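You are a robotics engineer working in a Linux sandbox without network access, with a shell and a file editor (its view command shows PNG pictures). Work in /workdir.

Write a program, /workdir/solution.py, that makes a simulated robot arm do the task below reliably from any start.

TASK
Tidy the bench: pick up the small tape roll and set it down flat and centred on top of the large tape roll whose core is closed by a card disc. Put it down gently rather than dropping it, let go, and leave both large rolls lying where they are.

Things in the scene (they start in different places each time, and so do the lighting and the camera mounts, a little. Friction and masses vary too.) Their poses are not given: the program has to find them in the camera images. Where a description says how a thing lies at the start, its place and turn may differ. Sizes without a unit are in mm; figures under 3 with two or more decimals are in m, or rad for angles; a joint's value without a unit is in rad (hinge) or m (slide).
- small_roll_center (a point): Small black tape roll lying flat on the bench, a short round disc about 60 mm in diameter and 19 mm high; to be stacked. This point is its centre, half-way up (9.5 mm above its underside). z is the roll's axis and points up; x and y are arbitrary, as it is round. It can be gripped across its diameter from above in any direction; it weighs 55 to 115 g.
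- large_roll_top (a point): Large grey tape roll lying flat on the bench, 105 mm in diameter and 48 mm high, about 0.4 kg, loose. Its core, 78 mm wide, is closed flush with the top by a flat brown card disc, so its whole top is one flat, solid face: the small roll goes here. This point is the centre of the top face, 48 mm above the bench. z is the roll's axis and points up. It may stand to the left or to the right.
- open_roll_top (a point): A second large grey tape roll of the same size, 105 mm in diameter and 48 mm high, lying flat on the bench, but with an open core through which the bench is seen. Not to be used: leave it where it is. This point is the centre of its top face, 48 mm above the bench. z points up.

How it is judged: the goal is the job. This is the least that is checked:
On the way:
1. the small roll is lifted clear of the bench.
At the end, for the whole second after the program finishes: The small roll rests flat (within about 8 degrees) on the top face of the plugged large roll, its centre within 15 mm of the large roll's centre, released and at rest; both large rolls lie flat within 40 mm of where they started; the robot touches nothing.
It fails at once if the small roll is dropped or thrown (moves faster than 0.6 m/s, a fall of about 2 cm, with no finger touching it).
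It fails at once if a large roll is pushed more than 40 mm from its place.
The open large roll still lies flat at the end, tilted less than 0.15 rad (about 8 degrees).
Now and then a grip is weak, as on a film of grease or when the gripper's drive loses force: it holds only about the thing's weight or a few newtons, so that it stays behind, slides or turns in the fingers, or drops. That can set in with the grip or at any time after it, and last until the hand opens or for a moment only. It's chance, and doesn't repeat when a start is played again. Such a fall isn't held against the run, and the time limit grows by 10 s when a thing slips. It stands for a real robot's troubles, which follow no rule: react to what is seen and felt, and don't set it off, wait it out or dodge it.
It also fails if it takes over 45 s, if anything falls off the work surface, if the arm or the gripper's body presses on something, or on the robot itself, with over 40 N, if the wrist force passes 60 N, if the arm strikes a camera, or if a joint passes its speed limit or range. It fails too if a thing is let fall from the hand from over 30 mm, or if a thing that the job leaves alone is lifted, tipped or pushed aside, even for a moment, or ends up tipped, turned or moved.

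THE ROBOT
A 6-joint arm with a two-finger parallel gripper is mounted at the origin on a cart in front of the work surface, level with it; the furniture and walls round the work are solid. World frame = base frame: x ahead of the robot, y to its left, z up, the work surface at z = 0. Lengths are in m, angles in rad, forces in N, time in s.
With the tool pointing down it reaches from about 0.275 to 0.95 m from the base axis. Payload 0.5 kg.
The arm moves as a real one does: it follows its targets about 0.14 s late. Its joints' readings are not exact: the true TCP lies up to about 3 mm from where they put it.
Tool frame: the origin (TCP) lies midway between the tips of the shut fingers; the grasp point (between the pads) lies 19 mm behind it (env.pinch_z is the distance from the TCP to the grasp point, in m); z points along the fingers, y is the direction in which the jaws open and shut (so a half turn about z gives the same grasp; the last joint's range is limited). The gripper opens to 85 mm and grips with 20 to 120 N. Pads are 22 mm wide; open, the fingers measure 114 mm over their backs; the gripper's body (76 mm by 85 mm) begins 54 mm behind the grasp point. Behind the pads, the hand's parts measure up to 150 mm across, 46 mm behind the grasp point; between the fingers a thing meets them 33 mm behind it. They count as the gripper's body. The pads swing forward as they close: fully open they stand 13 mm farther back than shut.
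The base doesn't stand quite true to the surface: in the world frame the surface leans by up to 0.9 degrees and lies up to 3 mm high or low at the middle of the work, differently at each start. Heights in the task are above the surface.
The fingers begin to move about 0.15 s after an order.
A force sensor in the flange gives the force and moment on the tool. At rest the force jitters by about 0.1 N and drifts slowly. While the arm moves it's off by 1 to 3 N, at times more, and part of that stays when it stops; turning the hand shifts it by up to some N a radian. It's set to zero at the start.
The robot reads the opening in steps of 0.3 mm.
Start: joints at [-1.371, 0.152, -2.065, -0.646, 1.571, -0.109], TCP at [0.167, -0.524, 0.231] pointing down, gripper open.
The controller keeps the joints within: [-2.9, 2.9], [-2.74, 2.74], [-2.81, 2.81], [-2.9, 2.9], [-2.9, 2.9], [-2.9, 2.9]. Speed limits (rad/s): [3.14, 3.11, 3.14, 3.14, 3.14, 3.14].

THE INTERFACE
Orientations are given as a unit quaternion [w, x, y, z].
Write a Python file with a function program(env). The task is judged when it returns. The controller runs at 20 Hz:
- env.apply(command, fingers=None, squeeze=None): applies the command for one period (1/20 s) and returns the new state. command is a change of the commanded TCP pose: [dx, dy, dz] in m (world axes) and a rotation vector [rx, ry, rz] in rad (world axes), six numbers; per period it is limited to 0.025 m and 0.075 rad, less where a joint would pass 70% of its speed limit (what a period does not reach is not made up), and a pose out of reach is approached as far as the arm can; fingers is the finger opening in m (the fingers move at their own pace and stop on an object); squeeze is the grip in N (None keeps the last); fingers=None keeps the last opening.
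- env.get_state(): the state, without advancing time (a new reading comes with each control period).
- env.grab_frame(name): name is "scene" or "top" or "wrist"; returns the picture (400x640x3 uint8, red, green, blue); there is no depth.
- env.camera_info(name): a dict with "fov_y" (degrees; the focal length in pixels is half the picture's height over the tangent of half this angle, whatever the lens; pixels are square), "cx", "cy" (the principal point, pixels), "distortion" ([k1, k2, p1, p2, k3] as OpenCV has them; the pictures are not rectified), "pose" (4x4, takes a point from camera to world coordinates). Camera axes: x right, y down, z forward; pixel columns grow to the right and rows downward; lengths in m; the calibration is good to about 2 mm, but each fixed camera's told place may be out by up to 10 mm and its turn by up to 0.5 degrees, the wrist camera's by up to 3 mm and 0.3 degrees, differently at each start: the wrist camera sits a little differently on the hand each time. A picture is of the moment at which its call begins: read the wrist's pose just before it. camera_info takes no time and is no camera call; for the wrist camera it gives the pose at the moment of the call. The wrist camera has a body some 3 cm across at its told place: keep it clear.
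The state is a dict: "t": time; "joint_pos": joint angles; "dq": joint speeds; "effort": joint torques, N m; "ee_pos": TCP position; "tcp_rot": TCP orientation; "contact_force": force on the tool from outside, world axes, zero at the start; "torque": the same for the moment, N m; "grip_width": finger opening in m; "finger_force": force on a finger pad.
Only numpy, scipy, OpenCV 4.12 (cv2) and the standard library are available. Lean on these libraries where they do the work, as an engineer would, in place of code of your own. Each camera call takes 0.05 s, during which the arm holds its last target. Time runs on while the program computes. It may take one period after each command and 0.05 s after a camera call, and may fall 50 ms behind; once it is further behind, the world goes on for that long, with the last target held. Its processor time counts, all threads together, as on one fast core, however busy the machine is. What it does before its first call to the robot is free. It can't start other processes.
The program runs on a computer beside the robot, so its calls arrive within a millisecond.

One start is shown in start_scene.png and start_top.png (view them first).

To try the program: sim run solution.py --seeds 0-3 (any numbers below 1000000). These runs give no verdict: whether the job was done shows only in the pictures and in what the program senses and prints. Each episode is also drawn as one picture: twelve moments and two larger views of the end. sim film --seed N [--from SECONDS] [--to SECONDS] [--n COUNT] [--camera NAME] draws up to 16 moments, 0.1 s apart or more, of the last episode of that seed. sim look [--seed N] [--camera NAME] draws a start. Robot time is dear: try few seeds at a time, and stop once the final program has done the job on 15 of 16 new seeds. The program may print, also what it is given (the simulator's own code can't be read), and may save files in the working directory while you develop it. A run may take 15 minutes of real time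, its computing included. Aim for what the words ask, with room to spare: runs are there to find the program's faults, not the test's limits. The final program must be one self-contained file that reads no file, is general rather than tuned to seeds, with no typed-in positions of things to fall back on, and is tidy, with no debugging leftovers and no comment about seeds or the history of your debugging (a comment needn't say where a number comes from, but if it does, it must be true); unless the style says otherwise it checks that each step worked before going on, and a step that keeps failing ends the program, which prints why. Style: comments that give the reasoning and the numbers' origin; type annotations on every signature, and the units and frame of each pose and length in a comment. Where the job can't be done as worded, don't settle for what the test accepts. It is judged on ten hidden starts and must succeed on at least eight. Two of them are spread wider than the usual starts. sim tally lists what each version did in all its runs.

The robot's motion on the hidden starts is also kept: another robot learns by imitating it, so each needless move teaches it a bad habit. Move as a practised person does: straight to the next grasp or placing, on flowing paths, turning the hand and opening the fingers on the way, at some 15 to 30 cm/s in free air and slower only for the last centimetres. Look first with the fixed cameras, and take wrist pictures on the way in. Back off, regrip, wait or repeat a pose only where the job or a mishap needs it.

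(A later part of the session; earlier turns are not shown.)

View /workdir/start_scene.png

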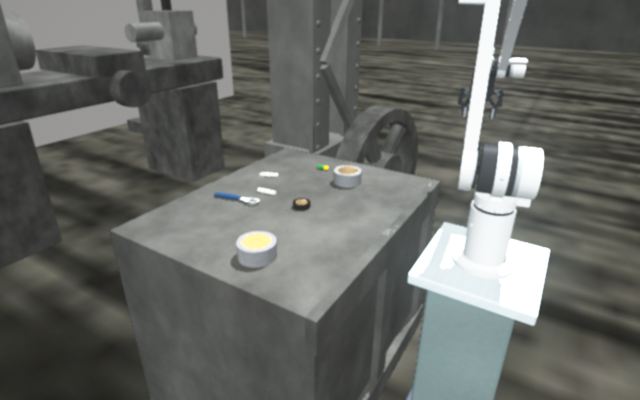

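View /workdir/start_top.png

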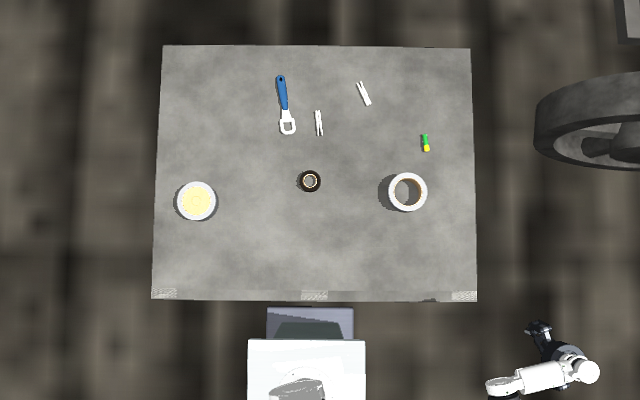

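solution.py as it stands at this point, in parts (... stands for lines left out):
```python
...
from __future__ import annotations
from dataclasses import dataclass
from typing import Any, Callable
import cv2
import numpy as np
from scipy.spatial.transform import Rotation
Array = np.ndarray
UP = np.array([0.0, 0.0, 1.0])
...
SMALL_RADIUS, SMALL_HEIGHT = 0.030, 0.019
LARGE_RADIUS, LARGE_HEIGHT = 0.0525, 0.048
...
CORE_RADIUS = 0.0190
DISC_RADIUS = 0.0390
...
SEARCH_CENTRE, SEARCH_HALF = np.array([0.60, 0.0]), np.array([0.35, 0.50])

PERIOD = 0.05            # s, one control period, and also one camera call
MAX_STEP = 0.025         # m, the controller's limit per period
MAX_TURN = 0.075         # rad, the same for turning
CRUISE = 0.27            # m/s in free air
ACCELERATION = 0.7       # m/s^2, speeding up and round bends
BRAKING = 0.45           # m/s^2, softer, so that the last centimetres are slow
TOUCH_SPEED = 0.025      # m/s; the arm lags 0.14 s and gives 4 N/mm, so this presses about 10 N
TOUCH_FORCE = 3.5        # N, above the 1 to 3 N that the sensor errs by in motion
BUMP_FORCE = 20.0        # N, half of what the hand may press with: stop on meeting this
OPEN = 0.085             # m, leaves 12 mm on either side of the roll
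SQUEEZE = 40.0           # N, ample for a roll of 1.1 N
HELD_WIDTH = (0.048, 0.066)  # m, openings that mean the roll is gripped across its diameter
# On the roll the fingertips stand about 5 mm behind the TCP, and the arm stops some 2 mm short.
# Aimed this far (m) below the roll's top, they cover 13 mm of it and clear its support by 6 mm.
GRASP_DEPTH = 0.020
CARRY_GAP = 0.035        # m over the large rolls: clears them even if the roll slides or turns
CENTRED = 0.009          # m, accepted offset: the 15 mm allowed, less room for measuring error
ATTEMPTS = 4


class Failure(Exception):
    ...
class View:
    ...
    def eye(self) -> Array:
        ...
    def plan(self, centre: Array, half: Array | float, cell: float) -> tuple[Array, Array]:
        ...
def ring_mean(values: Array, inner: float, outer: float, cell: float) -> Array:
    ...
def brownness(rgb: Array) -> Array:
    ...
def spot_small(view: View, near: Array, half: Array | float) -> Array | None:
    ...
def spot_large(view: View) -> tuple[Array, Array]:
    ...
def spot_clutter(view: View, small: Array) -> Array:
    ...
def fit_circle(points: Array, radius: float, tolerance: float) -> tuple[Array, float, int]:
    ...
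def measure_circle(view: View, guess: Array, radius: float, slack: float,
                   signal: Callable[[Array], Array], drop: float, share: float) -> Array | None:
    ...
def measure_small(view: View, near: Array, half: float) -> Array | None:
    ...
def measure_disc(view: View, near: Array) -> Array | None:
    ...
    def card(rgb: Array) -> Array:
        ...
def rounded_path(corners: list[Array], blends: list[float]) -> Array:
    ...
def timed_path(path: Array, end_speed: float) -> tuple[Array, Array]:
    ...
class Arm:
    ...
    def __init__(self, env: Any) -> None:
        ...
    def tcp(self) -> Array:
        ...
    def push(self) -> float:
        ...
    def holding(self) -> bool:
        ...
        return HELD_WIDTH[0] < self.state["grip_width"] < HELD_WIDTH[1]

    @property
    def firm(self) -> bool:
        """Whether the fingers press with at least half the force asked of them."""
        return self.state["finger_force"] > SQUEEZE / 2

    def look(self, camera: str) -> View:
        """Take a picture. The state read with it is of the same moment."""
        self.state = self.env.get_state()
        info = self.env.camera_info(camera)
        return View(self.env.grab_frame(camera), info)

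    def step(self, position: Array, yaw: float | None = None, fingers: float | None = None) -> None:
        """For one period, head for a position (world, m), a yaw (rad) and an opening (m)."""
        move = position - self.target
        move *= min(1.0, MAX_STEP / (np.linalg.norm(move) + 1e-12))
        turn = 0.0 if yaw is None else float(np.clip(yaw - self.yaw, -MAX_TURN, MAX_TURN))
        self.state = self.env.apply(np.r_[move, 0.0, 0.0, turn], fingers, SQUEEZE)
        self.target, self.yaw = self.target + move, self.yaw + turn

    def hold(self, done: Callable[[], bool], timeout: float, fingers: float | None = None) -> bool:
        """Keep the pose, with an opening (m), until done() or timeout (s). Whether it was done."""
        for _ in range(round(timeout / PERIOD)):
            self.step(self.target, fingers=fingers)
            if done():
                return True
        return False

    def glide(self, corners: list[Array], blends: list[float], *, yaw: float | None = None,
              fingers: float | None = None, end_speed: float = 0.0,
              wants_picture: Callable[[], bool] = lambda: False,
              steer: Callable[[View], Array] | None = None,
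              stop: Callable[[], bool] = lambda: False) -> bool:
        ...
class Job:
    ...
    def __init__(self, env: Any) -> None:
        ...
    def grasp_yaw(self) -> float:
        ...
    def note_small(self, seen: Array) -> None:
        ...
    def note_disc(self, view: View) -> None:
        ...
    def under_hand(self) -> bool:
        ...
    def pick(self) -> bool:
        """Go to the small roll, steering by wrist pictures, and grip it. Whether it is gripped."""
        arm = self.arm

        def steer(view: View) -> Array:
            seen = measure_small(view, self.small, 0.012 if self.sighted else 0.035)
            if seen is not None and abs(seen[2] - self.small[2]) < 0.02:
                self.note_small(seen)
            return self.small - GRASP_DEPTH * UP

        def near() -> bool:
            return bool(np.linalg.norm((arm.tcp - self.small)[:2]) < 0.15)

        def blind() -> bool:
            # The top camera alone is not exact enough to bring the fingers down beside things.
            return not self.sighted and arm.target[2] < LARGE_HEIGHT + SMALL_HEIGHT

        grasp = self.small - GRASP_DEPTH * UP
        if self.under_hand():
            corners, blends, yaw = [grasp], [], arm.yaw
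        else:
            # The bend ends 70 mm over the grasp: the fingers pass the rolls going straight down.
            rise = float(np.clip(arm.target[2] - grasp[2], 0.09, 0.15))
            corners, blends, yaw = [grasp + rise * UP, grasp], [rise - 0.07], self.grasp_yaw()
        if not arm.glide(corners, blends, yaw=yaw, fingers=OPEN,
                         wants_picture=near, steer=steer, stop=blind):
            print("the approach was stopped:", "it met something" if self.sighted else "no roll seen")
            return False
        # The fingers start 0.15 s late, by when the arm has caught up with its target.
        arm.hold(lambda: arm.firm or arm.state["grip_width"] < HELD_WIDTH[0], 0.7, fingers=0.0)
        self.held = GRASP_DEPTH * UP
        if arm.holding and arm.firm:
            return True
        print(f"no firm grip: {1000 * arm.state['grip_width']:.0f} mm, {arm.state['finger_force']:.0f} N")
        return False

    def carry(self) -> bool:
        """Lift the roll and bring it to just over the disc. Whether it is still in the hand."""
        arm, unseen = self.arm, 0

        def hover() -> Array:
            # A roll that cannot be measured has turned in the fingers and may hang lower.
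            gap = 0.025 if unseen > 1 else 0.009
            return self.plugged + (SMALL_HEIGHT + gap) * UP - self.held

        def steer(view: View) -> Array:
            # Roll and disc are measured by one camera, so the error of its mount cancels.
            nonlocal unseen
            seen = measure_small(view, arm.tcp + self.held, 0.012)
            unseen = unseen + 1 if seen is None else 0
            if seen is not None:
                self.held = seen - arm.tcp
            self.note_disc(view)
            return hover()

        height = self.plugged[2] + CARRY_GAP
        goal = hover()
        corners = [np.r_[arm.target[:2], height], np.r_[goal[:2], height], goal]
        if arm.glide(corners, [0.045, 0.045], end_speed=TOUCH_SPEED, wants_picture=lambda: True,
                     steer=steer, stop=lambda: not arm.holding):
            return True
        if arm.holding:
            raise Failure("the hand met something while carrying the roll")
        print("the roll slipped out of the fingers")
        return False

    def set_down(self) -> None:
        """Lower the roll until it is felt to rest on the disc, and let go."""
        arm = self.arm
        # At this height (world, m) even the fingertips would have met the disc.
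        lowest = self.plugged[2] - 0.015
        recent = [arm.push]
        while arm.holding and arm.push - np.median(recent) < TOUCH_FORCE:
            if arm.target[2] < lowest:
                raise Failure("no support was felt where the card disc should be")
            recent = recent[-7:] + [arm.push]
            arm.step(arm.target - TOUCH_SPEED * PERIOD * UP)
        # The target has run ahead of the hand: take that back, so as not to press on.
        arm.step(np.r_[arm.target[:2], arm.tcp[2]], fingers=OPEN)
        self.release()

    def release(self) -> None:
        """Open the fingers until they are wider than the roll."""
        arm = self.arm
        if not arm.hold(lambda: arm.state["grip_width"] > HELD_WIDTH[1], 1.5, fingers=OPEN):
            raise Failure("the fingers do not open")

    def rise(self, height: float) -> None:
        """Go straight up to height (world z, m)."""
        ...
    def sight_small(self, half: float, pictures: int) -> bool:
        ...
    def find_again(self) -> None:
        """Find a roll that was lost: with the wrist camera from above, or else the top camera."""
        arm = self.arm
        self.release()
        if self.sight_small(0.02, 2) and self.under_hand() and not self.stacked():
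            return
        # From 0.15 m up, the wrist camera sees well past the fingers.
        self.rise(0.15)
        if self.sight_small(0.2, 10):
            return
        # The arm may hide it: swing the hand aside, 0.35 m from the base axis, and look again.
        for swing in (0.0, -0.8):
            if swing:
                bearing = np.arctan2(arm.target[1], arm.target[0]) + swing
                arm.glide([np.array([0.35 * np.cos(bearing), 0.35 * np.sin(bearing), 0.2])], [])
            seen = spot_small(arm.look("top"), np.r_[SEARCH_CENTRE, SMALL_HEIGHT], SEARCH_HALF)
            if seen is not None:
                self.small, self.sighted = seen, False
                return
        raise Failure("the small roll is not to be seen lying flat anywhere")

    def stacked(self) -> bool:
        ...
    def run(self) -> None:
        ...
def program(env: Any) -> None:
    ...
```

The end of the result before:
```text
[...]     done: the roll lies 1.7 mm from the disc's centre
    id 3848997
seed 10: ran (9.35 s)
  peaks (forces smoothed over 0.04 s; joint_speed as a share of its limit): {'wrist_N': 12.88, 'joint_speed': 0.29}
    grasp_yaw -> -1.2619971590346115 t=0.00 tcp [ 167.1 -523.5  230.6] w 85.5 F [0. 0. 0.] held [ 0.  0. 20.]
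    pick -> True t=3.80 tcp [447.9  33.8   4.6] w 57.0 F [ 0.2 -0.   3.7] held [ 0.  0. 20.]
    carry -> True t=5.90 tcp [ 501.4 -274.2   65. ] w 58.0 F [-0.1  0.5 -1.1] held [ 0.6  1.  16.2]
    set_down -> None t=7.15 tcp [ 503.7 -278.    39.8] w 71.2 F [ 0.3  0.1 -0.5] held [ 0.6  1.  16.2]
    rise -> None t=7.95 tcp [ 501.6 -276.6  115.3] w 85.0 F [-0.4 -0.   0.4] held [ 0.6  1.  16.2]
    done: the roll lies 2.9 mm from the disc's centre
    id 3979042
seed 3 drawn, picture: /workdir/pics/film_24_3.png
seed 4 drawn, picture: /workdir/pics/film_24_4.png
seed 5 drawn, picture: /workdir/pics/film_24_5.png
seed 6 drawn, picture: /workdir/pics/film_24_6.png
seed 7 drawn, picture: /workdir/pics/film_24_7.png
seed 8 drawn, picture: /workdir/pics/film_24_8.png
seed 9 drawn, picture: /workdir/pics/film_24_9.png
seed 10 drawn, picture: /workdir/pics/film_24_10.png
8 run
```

```bash
cd /workdir; cat > show.py <<'E'
import pickle,numpy as np,sys
np.set_printoptions(precision=1,suppress=True,linewidth=200)
L,F=pickle.load(open('data/r%s.pkl'%sys.argv[1],'rb'))
for a,b in zip(L,L[1:]):
  if float(sys.argv[2])<=b['t']<=float(sys.argv[3]):
    print('%.2f'%b['t'],b['ee_pos']*1000,'v %.0f'%(np.linalg.norm(b['ee_pos']-a['ee_pos'])/(b['t']-a['t'])*1000),b['cmd'][:3]*1000,b['contact_force'],'%.1f %.1f'%(b['grip_width']*1000,b['finger_force']))
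E
python3 show.py 3979042 3.5 7.3; echo; python3 show.py 3711208 3.3 4.0;  python3 show.py 3711208 5.3 6.4
```

View /workdir/pics/film_24_10.png

```text
3.50 [444.6  33.9   6. ] v 38 [0. 0. 0.] [-0.3 -0.  -0.1] 85.0 0.0
3.55 [445.4  33.9   4.9] v 26 [0. 0. 0.] [ 0.2  0.2 -0.3] 85.0 0.0
3.60 [446.   33.9   4.5] v 16 [0. 0. 0.] [ 0.   0.1 -0.3] 79.5 0.0
3.65 [446.5  33.9   4.3] v 10 [0. 0. 0.] [ 0.6 -0.   0.1] 72.8 0.0
3.70 [446.8  33.9   4.2] v 6 [0. 0. 0.] [-0.1 -0.2  0.4] 65.8 0.0
3.75 [447.   33.9   4.1] v 4 [0. 0. 0.] [ 0.6 -1.  -1. ] 58.5 1.5
3.80 [447.9  33.8   4.6] v 22 [0. 0. 0.] [ 0.2 -0.   3.7] 57.0 41.8
3.85 [448.   33.8   4.6] v 2 [0.  0.  2.4] [-0.4 -0.   4.4] 57.0 41.9
3.95 [447.8  33.8   4.4] v 4 [-0.2 -0.2  6.6] [ 1.5 -0.   4.2] 57.0 43.4
4.00 [446.7  33.9   4.4] v 22 [-0.1 -0.1  6.9] [ 0.3  0.5 -2.2] 57.2 36.2
4.05 [445.9  33.9   6.7] v 47 [-0.1 -0.1  8.4] [-0.3  0.3 -2.9] 58.0 15.7
4.10 [446.7  33.9  12.2] v 113 [-0.1 -0.1 15.4] [ 0.5  1.1 -2.5] 58.0 13.9
4.20 [448.4  33.8  30.1] v 179 [ 0.2 -1.9 15.3] [-0.1  0.6 -0.5] 58.0 13.6
4.25 [449.1  33.7  39.3] v 186 [ 0.4 -2.9  8.4] [-0.2  0.4 -1.1] 58.0 13.6
4.30 [449.   33.4  48.7] v 187 [ 0.7 -4.1  6.7] [-0.7  1.1 -0.1] 58.0 13.6
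4.35 [449.1  31.8  58. ] v 190 [ 1.4 -8.4  7.6] [-0.4  0.9 -1.2] 58.0 13.6
4.45 [448.8  24.4  73. ] v 167 [  2.  -11.6   4.8] [-0.6 -0.6 -0.1] 58.0 13.6
4.50 [449.   19.5  77.6] v 135 [  1.7 -10.    1.6] [-1.5  0.5 -0.5] 58.0 13.6
4.55 [449.8  12.5  81. ] v 156 [  2.1 -11.9   0.2] [-0.7  0.4 -0.3] 58.0 13.6
4.60 [451.4   3.7  83.5] v 187 [  3.4 -19.8   0. ] [ 0.5 -0.1 -0.7] 58.0 13.6
4.70 [455.9 -19.4  86.2] v 236 [  3.5 -19.9   0. ] [-0.7 -1.  -1.5] 58.0 13.6
4.75 [458.1 -30.7  87.4] v 232 [  2.3 -13.3   0. ] [-0.2  0.8 -0.8] 58.0 13.6
4.80 [460.6 -43.4  88.3] v 260 [  2.3 -13.3   0. ] [-0.2  0.  -0.1] 58.0 13.6
4.85 [463.2 -56.8  88.7] v 273 [  3.5 -20.    0. ] [0.8 0.8 0.2] 58.0 13.6
4.95 [468.3 -84.5  88.8] v 282 [  3.5 -20.    0. ] [ 0.8  0.1 -1. ] 58.0 13.6
5.00 [470.3 -96.6  88.6] v 244 [  2.3 -13.3   0. ] [-0.8  0.4 -0.3] 58.0 13.6
5.05 [ 472.4 -109.5   88.5] v 263 [  2.3 -13.3   0. ] [-0.4 -0.4 -1.1] 58.0 13.6
5.10 [ 474.8 -123.1   88.6] v 275 [  3.5 -20.    0. ] [-0.5 -0.1 -1.7] 58.0 13.6
5.20 [ 480.2 -151.    88.8] v 285 [  3.5 -19.9  -0. ] [-0.8  0.3 -1. ] 58.0 13.6
5.25 [ 482.3 -163.    88.7] v 245 [  2.3 -13.3  -0. ] [-0.6  0.7 -0.7] 58.0 13.6
5.30 [ 484.4 -175.9   88.6] v 261 [  2.3 -13.3  -0. ] [ 0.3 -0.8 -0.4] 58.0 13.6
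5.35 [ 486.8 -189.4   88.7] v 274 [  3.2 -18.4  -0. ] [ 0.2  0.  -1.4] 58.0 13.6
5.45 [ 492.  -216.7   88.9] v 278 [  3.1 -14.   -0.7] [ 0.5 -1.4 -1.8] 58.0 13.6
5.50 [ 494.  -227.4   88.7] v 218 [ 1.8 -7.7 -1.6] [ 0.6  0.1 -1.2] 58.0 13.6
5.55 [ 495.9 -237.3   88.3] v 202 [ 1.5 -6.7 -2.7] [-0.7 -0.1 -1.3] 58.0 13.6
5.60 [ 497.9 -246.5   87.3] v 188 [ 1.5 -7.7 -5.8] [-0.1  0.4  0.1] 58.0 13.6
5.70 [ 500.7 -261.8   81.7] v 166 [ 1.  -4.3 -6.6] [ 0.3 -0.7 -0.4] 58.0 13.6
5.75 [ 500.9 -266.5   77.4] v 127 [ 0.4 -1.  -3.7] [ 0.  -0.3 -1. ] 58.0 13.6
5.80 [ 501.3 -270.3   73.1] v 115 [ 0.2 -0.3 -2.7] [-0.3 -0.8 -0.9] 58.0 13.6
5.85 [ 501.5 -272.8   68.8] v 99 [ 0.1 -0.1 -1.9] [ 0.4 -0.8 -1.2] 58.0 13.6
5.90 [ 501.4 -274.2   65. ] v 80 [ 0.1  0.  -0.1] [-0.1  0.5 -1.1] 58.0 13.6
5.95 [ 501.3 -274.9   62.4] v 56 [ 0.   0.  -1.3] [ 0.1  0.  -1.3] 58.0 13.6
6.00 [ 501.5 -275.4   60.9] v 31 [ 0.   0.  -1.3] [-0.1  0.4 -0.8] 58.0 13.6
6.05 [ 501.8 -275.9   60.2] v 18 [ 0.   0.  -1.3] [ 0.1  0.2 -0.8] 58.0 13.6
6.10 [ 502.2 -276.3   59.7] v 16 [ 0.   0.  -1.3] [-0.6 -0.3 -0.7] 58.0 13.6
6.15 [ 502.5 -276.6   58.9] v 17 [ 0.   0.  -1.3] [-0.1 -0.6 -0.5] 58.0 13.6
6.20 [ 502.6 -276.8   57.8] v 22 [ 0.   0.  -1.3] [-0.5 -0.4 -0.7] 58.0 13.6
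6.25 [ 502.6 -276.8   56.6] v 26 [ 0.   0.  -1.3] [ 0.1  0.3 -0.9] 58.0 13.6
6.30 [ 502.5 -276.9   55.2] v 27 [ 0.   0.  -1.3] [-0.5  0.  -1.1] 58.0 13.6
6.35 [ 502.5 -276.9   53.8] v 28 [ 0.   0.  -1.3] [-0.1  0.2 -1. ] 58.0 13.6
6.40 [ 502.5 -277.    52.5] v 27 [ 0.   0.  -1.3] [-0.2  0.4 -0.6] 58.0 13.6
6.45 [ 502.5 -277.    51.2] v 26 [ 0.   0.  -1.3] [ 0.   0.3 -0.2] 58.0 13.6
6.50 [ 502.5 -277.    49.9] v 26 [ 0.   0.  -1.3] [-0.1 -0.1 -0.2] 58.0 13.6
6.55 [ 502.5 -277.1   48.7] v 24 [ 0.   0.  -1.3] [-0.7  0.   1.6] 58.0 14.0
6.60 [ 502.8 -277.3   47.7] v 21 [ 0.   0.  -1.3] [-0.2 -0.2  2.3] 58.0 14.0
6.65 [ 502.9 -277.4   46.6] v 22 [ 0.   0.  -1.3] [-0.4 -0.3  1.2] 58.0 13.7
6.70 [ 502.9 -277.5   45.4] v 24 [ 0.   0.  -1.3] [ 0.1 -0.3  2.1] 58.0 13.7
6.75 [ 502.8 -277.4   44.1] v 26 [ 0.   0.  -1.3] [0.2 0.3 1.8] 58.0 13.7
6.80 [ 502.8 -277.4   42.7] v 27 [ 0.   0.  -1.3] [ 0.2 -0.3  1.6] 58.0 13.7
6.85 [ 502.8 -277.4   41.4] v 27 [ 0.   0.  -1.3] [-0.2 -0.2  1.9] 58.3 13.7
6.90 [ 503.6 -278.    41.1] v 23 [ 0.   0.  -1.3] [-1.3  0.3 12.5] 58.3 14.6
6.95 [ 504.8 -278.8   41.1] v 27 [0.  0.  5.3] [-0.9  0.5 14.5] 58.3 14.3
7.00 [ 505.2 -279.1   41.2] v 10 [0. 0. 0.] [-0.3  0.1 10.1] 58.3 11.8
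7.05 [ 505.2 -279.1   41.2] v 1 [0. 0. 0.] [ 0.3 -0.  10.4] 58.3 12.2
7.10 [ 504.3 -278.4   40.3] v 28 [0. 0. 0.] [-0.8 -0.4 -0.9] 64.2 0.0
7.15 [ 503.7 -278.    39.8] v 17 [0. 0. 0.] [ 0.3  0.1 -0.5] 71.2 0.0
7.20 [ 503.6 -277.9   39.7] v 4 [0.  0.  1.7] [ 0.  -0.2 -0.4] 78.0 0.0
7.25 [ 503.4 -277.8   40. ] v 7 [0.  0.  1.9] [ 0.  -0.5 -0.3] 84.2 0.0
7.30 [ 503.3 -277.7   41.1] v 23 [0.  0.  4.4] [-0.3 -0.4 -0.6] 85.0 0.0

3.30 [545.  -70.6   6.3] v 63 [ 0.1  0.  -1. ] [-0.2 -0.2  1.1] 85.0 0.0
3.35 [545.8 -70.8   4.1] v 49 [0. 0. 0.] [ 0.2 -0.1  0.2] 85.0 0.0
3.40 [546.4 -70.9   2.4] v 35 [0. 0. 0.] [-0.1 -0.4 -0.2] 85.0 0.0
3.45 [546.7 -71.    1.4] v 21 [0. 0. 0.] [-0.2 -0.7 -0.1] 85.0 0.0
3.50 [547.  -71.1   1. ] v 10 [0. 0. 0.] [ 0.2 -0.5 -0.4] 79.5 0.0
3.55 [547.2 -71.1   0.8] v 5 [0. 0. 0.] [ 0.1 -0.6 -0.4] 72.8 0.0
3.60 [547.3 -71.2   0.8] v 3 [0. 0. 0.] [-0.3 -0.1 -0.2] 65.8 0.0
3.65 [547.5 -71.2   0.7] v 4 [0. 0. 0.] [-1.3  0.3  1.1] 58.5 1.2
3.70 [548.5 -71.5   1.3] v 25 [0. 0. 0.] [1.1 0.2 0.9] 57.0 42.3
3.75 [548.6 -71.5   1.3] v 1 [0.  0.  2.4] [-0.2 -0.   2.9] 57.0 42.5
3.85 [548.5 -71.5   1.3] v 1 [0.5 0.1 6.6] [ 1.  -0.9  6.2] 57.0 42.8
3.90 [547.7 -71.3   1.3] v 17 [0.4 0.1 6.9] [ 0.4  0.  -0.7] 57.0 42.3
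3.95 [546.4 -70.9   2.8] v 41 [0.3 0.  8.4] [-0.7 -0.  -2.6] 56.7 42.7
4.00 [546.6 -71.    7.9] v 102 [ 0.2  0.  15.5] [ 0.9  0.2 -2.7] 56.7 42.7
5.35 [519.4 129.1  68.7] v 118 [ 0.1  1.3 -2.3] [ 0.3  0.8 -1.9] 56.7 42.7
5.40 [518.8 130.3  64.9] v 81 [0.1 0.8 0.3] [ 0.2  0.1 -2.3] 56.7 42.7
5.45 [518.5 131.2  62.5] v 51 [0.  0.6 0.2] [ 0.3 -0.2 -2.2] 56.7 42.7
5.50 [518.3 132.   61.4] v 27 [0.  0.4 0.2] [ 0.4 -0.2 -1.4] 56.7 42.7
5.55 [518.3 132.7  61.3] v 14 [ 0.   0.  -1.3] [ 0.7 -0.5 -1.7] 56.7 42.7
5.60 [518.4 133.2  61.6] v 12 [ 0.   0.  -1.3] [ 0.6 -0.5 -1.3] 56.7 42.7
5.65 [518.7 133.6  61.5] v 9 [ 0.   0.  -1.3] [-0.1 -0.4 -1.4] 56.7 42.7
5.70 [518.8 133.8  60.9] v 14 [ 0.   0.  -1.3] [ 0.5 -0.7 -1.1] 56.7 42.7
5.75 [518.8 133.9  59.7] v 23 [ 0.   0.  -1.3] [ 0.5 -0.1 -0.8] 56.7 42.7
5.80 [518.8 133.9  58.3] v 28 [ 0.   0.  -1.3] [ 0.2 -0.6 -0.5] 56.7 42.7
5.85 [518.7 134.   56.9] v 29 [ 0.   0.  -1.3] [ 0.5 -0.7 -0.2] 56.7 42.7
5.90 [518.7 134.   55.5] v 28 [ 0.   0.  -1.3] [ 0.1 -0.4 -0.7] 56.7 42.7
5.95 [518.7 134.   54.1] v 27 [ 0.   0.  -1.3] [-0.1 -0.2 -0.9] 56.7 42.7
6.00 [518.7 134.1  52.9] v 25 [ 0.   0.  -1.3] [ 0.2 -0.4 -0.7] 56.7 42.7
6.05 [518.7 134.1  51.6] v 25 [ 0.   0.  -1.3] [ 0.7 -0.1 -1.1] 56.7 42.7
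6.10 [519.5 134.2  51.1] v 19 [ 0.   0.  -1.3] [-3.2 -0.6 14.9] 57.0 44.2
6.15 [520.4 134.4  51.1] v 19 [0.  0.  4.5] [-4.1 -1.2 20.6] 57.0 44.7
6.20 [520.7 134.4  51.1] v 6 [0. 0. 0.] [-3.6 -1.2 16.4] 57.0 44.4
6.25 [520.7 134.4  51.1] v 0 [0. 0. 0.] [-3.  -1.2 16.2] 57.0 44.3
6.30 [519.7 134.3  50.3] v 27 [0. 0. 0.] [ 0.3 -0.2  0.3] 62.7 0.0
6.35 [519.1 134.2  49.9] v 13 [0. 0. 0.] [ 0.7 -0.6  0.4] 69.7 0.0
6.40 [518.9 134.2  49.7] v 6 [0.  0.  1.7] [ 0.3 -0.1  0.2] 76.4 0.0
```

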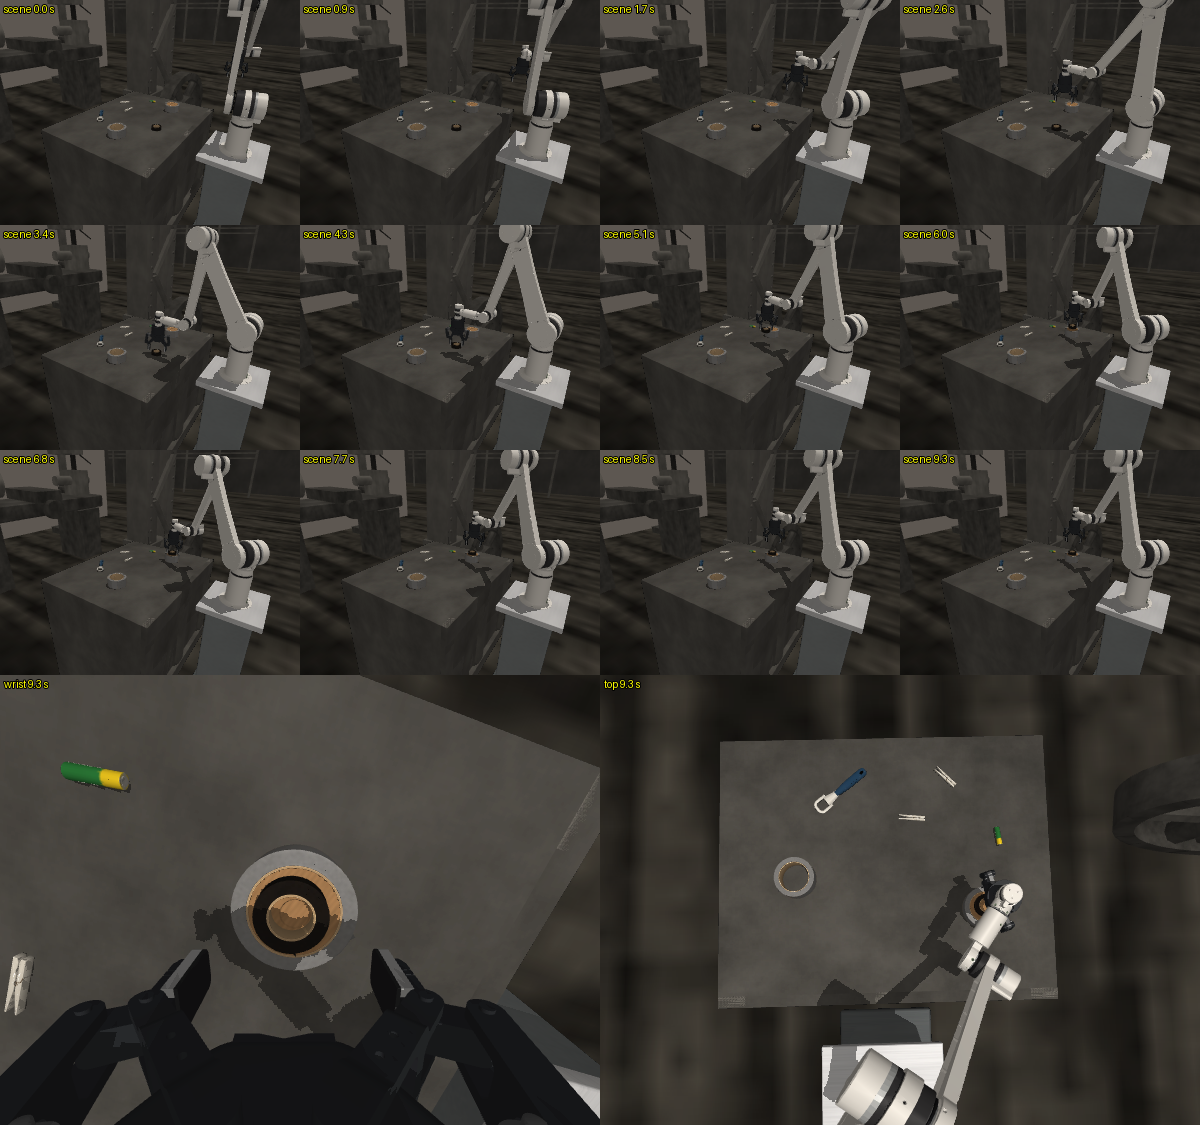

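```bash
cd /workdir; python3 - <<'E'
s=open('solution.py').read()
def rep(a,b):
    global s
    assert s.count(a)==1,a
    s=s.replace(a,b)
rep("TOUCH_SPEED = 0.025      # m/s; the arm lags 0.14 s and gives 4 N/mm, so this presses about 10 N",
    "TOUCH_SPEED = 0.016      # m/s, so slow that the lagging arm presses only about 10 N on contact")
rep('''# On the roll the fingertips stand about 5 mm behind the TCP, and the arm stops some 2 mm short.
# Aimed this far (m) below the roll's top, they cover 13 mm of it and clear its support by 6 mm.
GRASP_DEPTH = 0.020''','''# On the roll the fingertips stand about 5 mm behind the TCP, and the TCP ends some 4 mm short of
# its aim. Aimed this far (m) below the roll's top, they cover 13 mm of it and clear the bench by 6.
GRASP_DEPTH = 0.022''')
rep("gap = 0.025 if unseen > 1 else 0.009","gap = 0.020 if unseen else 0.006")
rep("        arm, unseen = self.arm, 0\n","        arm, unseen = self.arm, False\n")
rep("unseen = unseen + 1 if seen is None else 0","unseen = seen is None")
rep('''        def near() -> bool:
            return bool(np.linalg.norm((arm.tcp - self.small)[:2]) < 0.15)

''','')
rep("wants_picture=near, steer=steer, stop=blind)","wants_picture=lambda: arm.over(self.small), steer=steer, stop=blind)")
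rep('''end_speed=TOUCH_SPEED, wants_picture=lambda: True,
                     steer=steer, stop''','''end_speed=TOUCH_SPEED, steer=steer,
                     wants_picture=lambda: arm.over(self.plugged), stop''')
rep('''    def look(self''','''    def over(self, place: Array) -> bool:
        """Whether the hand is near enough above a place (world, m) for its camera to see it."""
        return bool(np.linalg.norm((self.tcp - place)[:2]) < 0.15)

    def look(self''')
rep('''        # The fingers start 0.15 s late, by when the arm has caught up with its target.
        arm.hold(lambda: arm.firm or arm.state["grip_width"] < HELD_WIDTH[0], 0.7, fingers=0.0)
''','''        arm.grip()
''')
rep('''    def hold(self, done: Callable[[], bool], timeout: float, fingers: float | None = None) -> bool:
        """Keep the pose, with an opening (m), until done() or timeout (s). Whether it was done."""
        for _ in range(round(timeout / PERIOD)):
            self.step(self.target, fingers=fingers)
            if done():
                return True
        return False
''','''    def grip(self) -> None:
        """Close the fingers until they press, stand still or have passed the roll's width.

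        They start 0.15 s late, by when the arm has caught up with its target.
        """
        for _ in range(FINGER_PERIODS):
            before = self.state["grip_width"]
            self.step(self.target, fingers=0.0)
            width = self.state["grip_width"]
            if self.firm or width < HELD_WIDTH[0] or (self.holding and width >= before):
                return

    def release(self) -> None:
        """Open the fingers until they are wider than the roll."""
        for _ in range(FINGER_PERIODS):
            self.step(self.target, fingers=OPEN)
            if self.state["grip_width"] > HELD_WIDTH[1]:
                return
        raise Failure("the fingers do not open")
''')
a=s.index("    def release(self) -> None:\n        \"\"\"Open the fingers until they are wider than the roll.\"\"\"\n        arm = self.arm"); b=s.index("    def rise(")
s=s[:a]+s[b:]
s=s.replace("self.release()","arm.release()")
rep("SQUEEZE = 40.0 ","FINGER_PERIODS = 30      # 1.5 s, twice what the fingers need for their whole stroke\nSQUEEZE = 40.0 ")
open('solution.py','w').write(s)
E
mk(){ cat solution.py tail.txt > $1.py; cat >> $1.py <<E
def sabotage(s,f):
    if not LOG: return f
    st=LOG[-1]
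    if st['finger_force']>20 and not hasattr(s,'p0'): s.p0=st['ee_pos'].copy()
    if not hasattr(s,'p0'): return f
    d=st['ee_pos']-s.p0
    if s.sab==0 and ($2): s.sab=1; print('SABOTAGE',st['t'])
    if 1<=s.sab<=$3:
        s.sab+=1
        if f is None: return 0.0625 if s.sab<=$3 else 0.0
    return f
E
}
declare -f mk > mk.sh
mk a True 6; mk b "np.hypot(*d[:2])>0.04" 5
sim run a.py --seeds 2 | grep -v measure_; sim run b.py --seeds 4-5 | grep -v measure_
```

```text
seed 2: ran (12.1 s)
  peaks (forces smoothed over 0.04 s; joint_speed as a share of its limit): {'wrist_N': 6.7, 'joint_speed': 0.23}
  printed:
    grasp_yaw -> -1.2619940324396226 t=0.00 tcp [ 167.1 -523.5  230.6] w 85.5 F [0. 0. 0.] held [ 0.  0. 22.]
    pick -> True t=3.95 tcp [ 5.474e+02 -3.800e+00  2.000e-01] w 57.2 F [0.9 0.2 1. ] held [ 0.  0. 22.]
    SABOTAGE 3.95
    the roll slipped out of the fingers
    carry -> False t=4.50 tcp [549.2  -4.9  53.2] w 42.0 F [-0.9  1.7  1.3] held [ 0.  0. 22.]
    rise -> None t=5.90 tcp [544.8 -15.8 146.7] w 85.0 F [ 0.  -0.2  0.3] held [ 0.  0. 22.]
    find_again -> None t=5.95 tcp [545.1 -15.9 148.3] w 85.0 F [-0.4  0.1 -0.1] held [ 0.  0. 22.]
    grasp_yaw -> -1.2619940324396226 t=5.95 tcp [545.1 -15.9 148.3] w 85.0 F [-0.4  0.1 -0.1] held [ 0.  0. 22.]
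    pick -> True t=7.45 tcp [546.1  -4.7   0.7] w 57.0 F [ 0.7 -0.1  0.3] held [ 0.  0. 22.]
    carry -> True t=9.10 tcp [ 550.3 -188.    56.5] w 57.0 F [-0.1 -0.3 -1.3] held [-1.8  1.  17.8]
    set_down -> None t=9.95 tcp [ 552.3 -190.8   45.4] w 69.9 F [-0.  -0.1  0. ] held [-1.8  1.  17.8]
    rise -> None t=10.70 tcp [ 551.6 -190.5  111.5] w 85.0 F [0.8 0.7 0.1] held [-1.8  1.  17.8]
    done: the roll lies 1.5 mm from the disc's centre
    id 3781351
seed 2 drawn, picture: /workdir/pics/film_25_2.png
1 run
seed 4: ran (13.05 s)
  peaks (forces smoothed over 0.04 s; joint_speed as a share of its limit): {'wrist_N': 8.66, 'joint_speed': 0.29}
  printed:
    grasp_yaw -> -1.2620026135646123 t=0.00 tcp [ 167.1 -523.5  230.6] w 85.5 F [0. 0. 0.] held [ 0.  0. 22.]
    pick -> True t=3.75 tcp [439.7   2.8   2.2] w 57.2 F [0.1 0.7 4.3] held [ 0.  0. 22.]
    SABOTAGE 4.65
    the roll slipped out of the fingers
    carry -> False t=5.15 tcp [ 521.  -161.    85.5] w 42.0 F [ 0.   1.9 -0.1] held [ 0.  0. 22.]
    rise -> None t=6.45 tcp [ 536.2 -198.4  144.9] w 85.0 F [ 0.3  0.1 -0.2] held [ 0.  0. 22.]
    find_again -> None t=6.50 tcp [ 536.1 -198.4  147.2] w 85.0 F [ 0.1  0.6 -0.2] held [ 0.  0. 22.]
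    grasp_yaw -> -1.2620026135646123 t=6.50 tcp [ 536.1 -198.4  147.2] w 85.0 F [ 0.1  0.6 -0.2] held [ 0.  0. 22.]
    pick -> True t=8.30 tcp [ 495.7 -114.4    2.5] w 57.0 F [1.3 1.  0.9] held [ 0.  0. 22.]
    carry -> True t=10.00 tcp [ 584.3 -285.1   58.7] w 57.0 F [-0.1 -0.5 -0.9] held [-1.3  0.8 17.2]
    set_down -> None t=10.90 tcp [ 586.2 -288.9   48.8] w 69.9 F [-0.3  0.4  0.3] held [-1.3  0.8 17.2]
    rise -> None t=11.65 tcp [ 585.7 -288.5  115.8] w 85.0 F [ 0.6 -0.  -0.2] held [-1.3  0.8 17.2]
    done: the roll lies 0.5 mm from the disc's centre
    id 4070557
seed 5: ran (12.75 s)
  peaks (forces smoothed over 0.04 s; joint_speed as a share of its limit): {'wrist_N': 10.35, 'joint_speed': 0.23}
  printed:
    grasp_yaw -> -1.2619826751892733 t=0.00 tcp [ 167.1 -523.5  230.6] w 85.5 F [0. 0. 0.] held [ 0.  0. 22.]
    pick -> True t=3.70 tcp [548.5 -71.4  -0.7] w 57.0 F [1.3 0.2 0.5] held [ 0.  0. 22.]
    SABOTAGE 4.6
    the roll slipped out of the fingers
    carry -> False t=5.15 tcp [521.3 110.6  84.9] w 42.0 F [1.1 1.  0.8] held [-1.7 -0.4 18.3]
    rise -> None t=6.50 tcp [519.9 130.5 146.9] w 85.0 F [ 0.9 -0.2  0. ] held [-1.7 -0.4 18.3]
    find_again -> None t=6.55 tcp [519.6 130.4 148.4] w 85.0 F [-0.  -0.3  0.1] held [-1.7 -0.4 18.3]
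    grasp_yaw -> -1.5237820629884227 t=6.55 tcp [519.6 130.4 148.4] w 85.0 F [-0.  -0.3  0.1] held [-1.7 -0.4 18.3]
    pick -> True t=8.30 tcp [522.3  54.2   0.8] w 57.0 F [1.8 0.8 1.1] held [ 0.  0. 22.]
    carry -> True t=9.60 tcp [517.2 134.8  62.2] w 57.0 F [ 1.4 -0.4 -0.6] held [-1.7  1.7 16.8]
    set_down -> None t=10.60 tcp [518.4 135.9  48.3] w 69.9 F [ 1.3 -0.   0.4] held [-1.7  1.7 16.8]
    rise -> None t=11.35 tcp [516.8 135.7 115.1] w 85.0 F [1.4 0.1 0.2] held [-1.7  1.7 16.8]
    done: the roll lies 2.3 mm from the disc's centre
    id 3711208
seed 4 drawn, picture: /workdir/pics/film_27_4.png
seed 5 drawn, picture: /workdir/pics/film_27_5.png
2 run
```

```bash
cd /workdir; sim film --seed 5 --from 4.6 --to 10.6 --n 16 --camera wrist; python3 show.py 3781351 3.9 6.0
```

```text
picture: /workdir/pics/part_0_5.png
3.90 [546.5  -3.7  -0.3] v 3 [0. 0. 0.] [-2.   1.4  5.3] 58.5 2.0
3.95 [547.4  -3.8   0.2] v 20 [0. 0. 0.] [0.9 0.2 1. ] 57.2 42.4
4.00 [547.4  -3.8   0.2] v 1 [0.  0.  1.6] [-1.   0.   4.5] 57.0 42.9
4.05 [547.4  -3.8   0.2] v 0 [0.  0.  1.9] [-1.  -0.3  4.3] 57.0 42.8
4.10 [547.4  -3.8   0.2] v 1 [0.  0.  4.4] [ 1.5 -0.5  6. ] 57.0 43.0
4.15 [546.1  -3.7  -0.3] v 28 [0.  0.  6.1] [ 0.1 -0.2  0.1] 61.9 0.0
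4.20 [545.6  -3.6   1.6] v 39 [0.  0.  7.9] [-0.5 -0.2 -0.7] 62.4 0.0
4.25 [546.2  -3.7   6.6] v 99 [0.  0.  9.6] [ 0.1 -0.  -1.3] 62.4 0.0
4.30 [547.2  -3.8  14. ] v 150 [ 0.  -0.1 11. ] [ 0.7 -0.1 -1. ] 62.4 0.0
4.35 [547.9  -3.9  23. ] v 180 [ 0.  -1.  10.2] [-0.4  0.  -1. ] 62.4 0.0
4.40 [548.3  -3.9  33. ] v 200 [ 0.  -2.4  8.8] [-0.5 -0.1 -0.8] 56.7 0.0
4.45 [548.9  -4.   43.4] v 208 [ 0.1 -3.7  7.2] [ 0.1  1.1 -0.1] 49.5 0.0
4.50 [549.2  -4.9  53.2] v 197 [ 0.1 -4.9  5.8] [-0.9  1.7  1.3] 42.0 0.0
4.55 [549.2  -7.2  61.7] v 176 [0. 0. 0.] [0.1 0.3 0.3] 34.2 0.0
4.60 [549.2  -9.9  68.2] v 141 [0. 0. 0.] [ 0.3 -0.4  1.1] 26.7 0.0
4.65 [549.1 -12.   72. ] v 87 [0. 0. 0.] [ 0.4 -0.8  1. ] 19.2 0.0
4.70 [548.7 -13.3  73.3] v 39 [0. 0. 0.] [-0.1 -0.6  0.9] 25.1 0.0
4.75 [548.1 -14.2  73.2] v 20 [0. 0. 0.] [ 0.1 -0.  -0. ] 32.6 0.0
4.80 [547.8 -14.7  72.9] v 14 [0. 0. 0.] [ 0.2  0.  -0.1] 39.9 0.0
4.85 [547.6 -15.1  72.8] v 9 [0. 0. 0.] [ 0.5  0.1 -0.4] 47.4 0.0
4.90 [547.5 -15.4  72.7] v 6 [0. 0. 0.] [ 0.2 -0.  -0.1] 54.9 0.0
4.95 [547.2 -15.5  72.5] v 8 [0. 0. 0.] [ 0.1  0.2 -0.2] 62.2 0.0
5.00 [546.8 -15.7  72.3] v 9 [0. 0. 0.] [ 0.2  0.2 -0.5] 69.2 0.0
5.15 [546.4 -15.9  72.4] v 3 [0.  0.  1.7] [ 0.  -0.2 -0.3] 85.0 0.0
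5.20 [546.3 -15.9  72.8] v 8 [0.  0.  1.9] [ 0.3  0.4 -0.7] 85.0 0.0
5.25 [546.2 -16.   73.6] v 17 [0.  0.  4.4] [ 0.3  0.1 -0.2] 85.0 0.0
5.30 [545.8 -15.9  75.2] v 32 [0.  0.  6.1] [ 0.   0.2 -1.1] 85.0 0.0
5.35 [545.2 -15.9  78. ] v 57 [0.  0.  7.9] [-0.   0.1 -0.8] 85.0 0.0
5.40 [544.5 -15.8  82.4] v 89 [0.  0.  9.6] [-0.2  0.6 -0.8] 85.0 0.0
5.45 [543.4 -15.7  88.3] v 121 [0.  0.  9.6] [ 0.1 -0.5 -0.9] 85.0 0.0
5.50 [542.4 -15.5  95.7] v 149 [0.  0.  8.5] [-1.4 -0.3 -1. ] 85.0 0.0
5.55 [542.3 -15.5 104.4] v 174 [0.  0.  7.4] [-0.7 -0.1 -0.4] 85.0 0.0
5.60 [542.8 -15.6 113.6] v 183 [0.  0.  6.2] [-0.1  0.9  0.3] 85.0 0.0
5.65 [543.3 -15.6 122.1] v 171 [0.  0.  5.1] [-0.1  0.3 -0.4] 85.0 0.0
5.70 [543.7 -15.7 129.6] v 149 [0.  0.  3.9] [ 0.5 -0.2  0.6] 85.0 0.0
5.75 [543.8 -15.7 135.7] v 122 [0.  0.  2.6] [ 0.3 -0.7  0.3] 85.0 0.0
5.80 [544.  -15.7 140.6] v 98 [0.  0.  1.3] [ 0.2 -0.2  0.2] 85.0 0.0
5.85 [544.4 -15.8 144.2] v 74 [0.  0.  1.3] [-0.4 -0.8  0.4] 85.0 0.0
5.90 [544.8 -15.8 146.7] v 51 [0.  0.  0.1] [ 0.  -0.2  0.3] 85.0 0.0
```

View /workdir/pics/part_0_5.png

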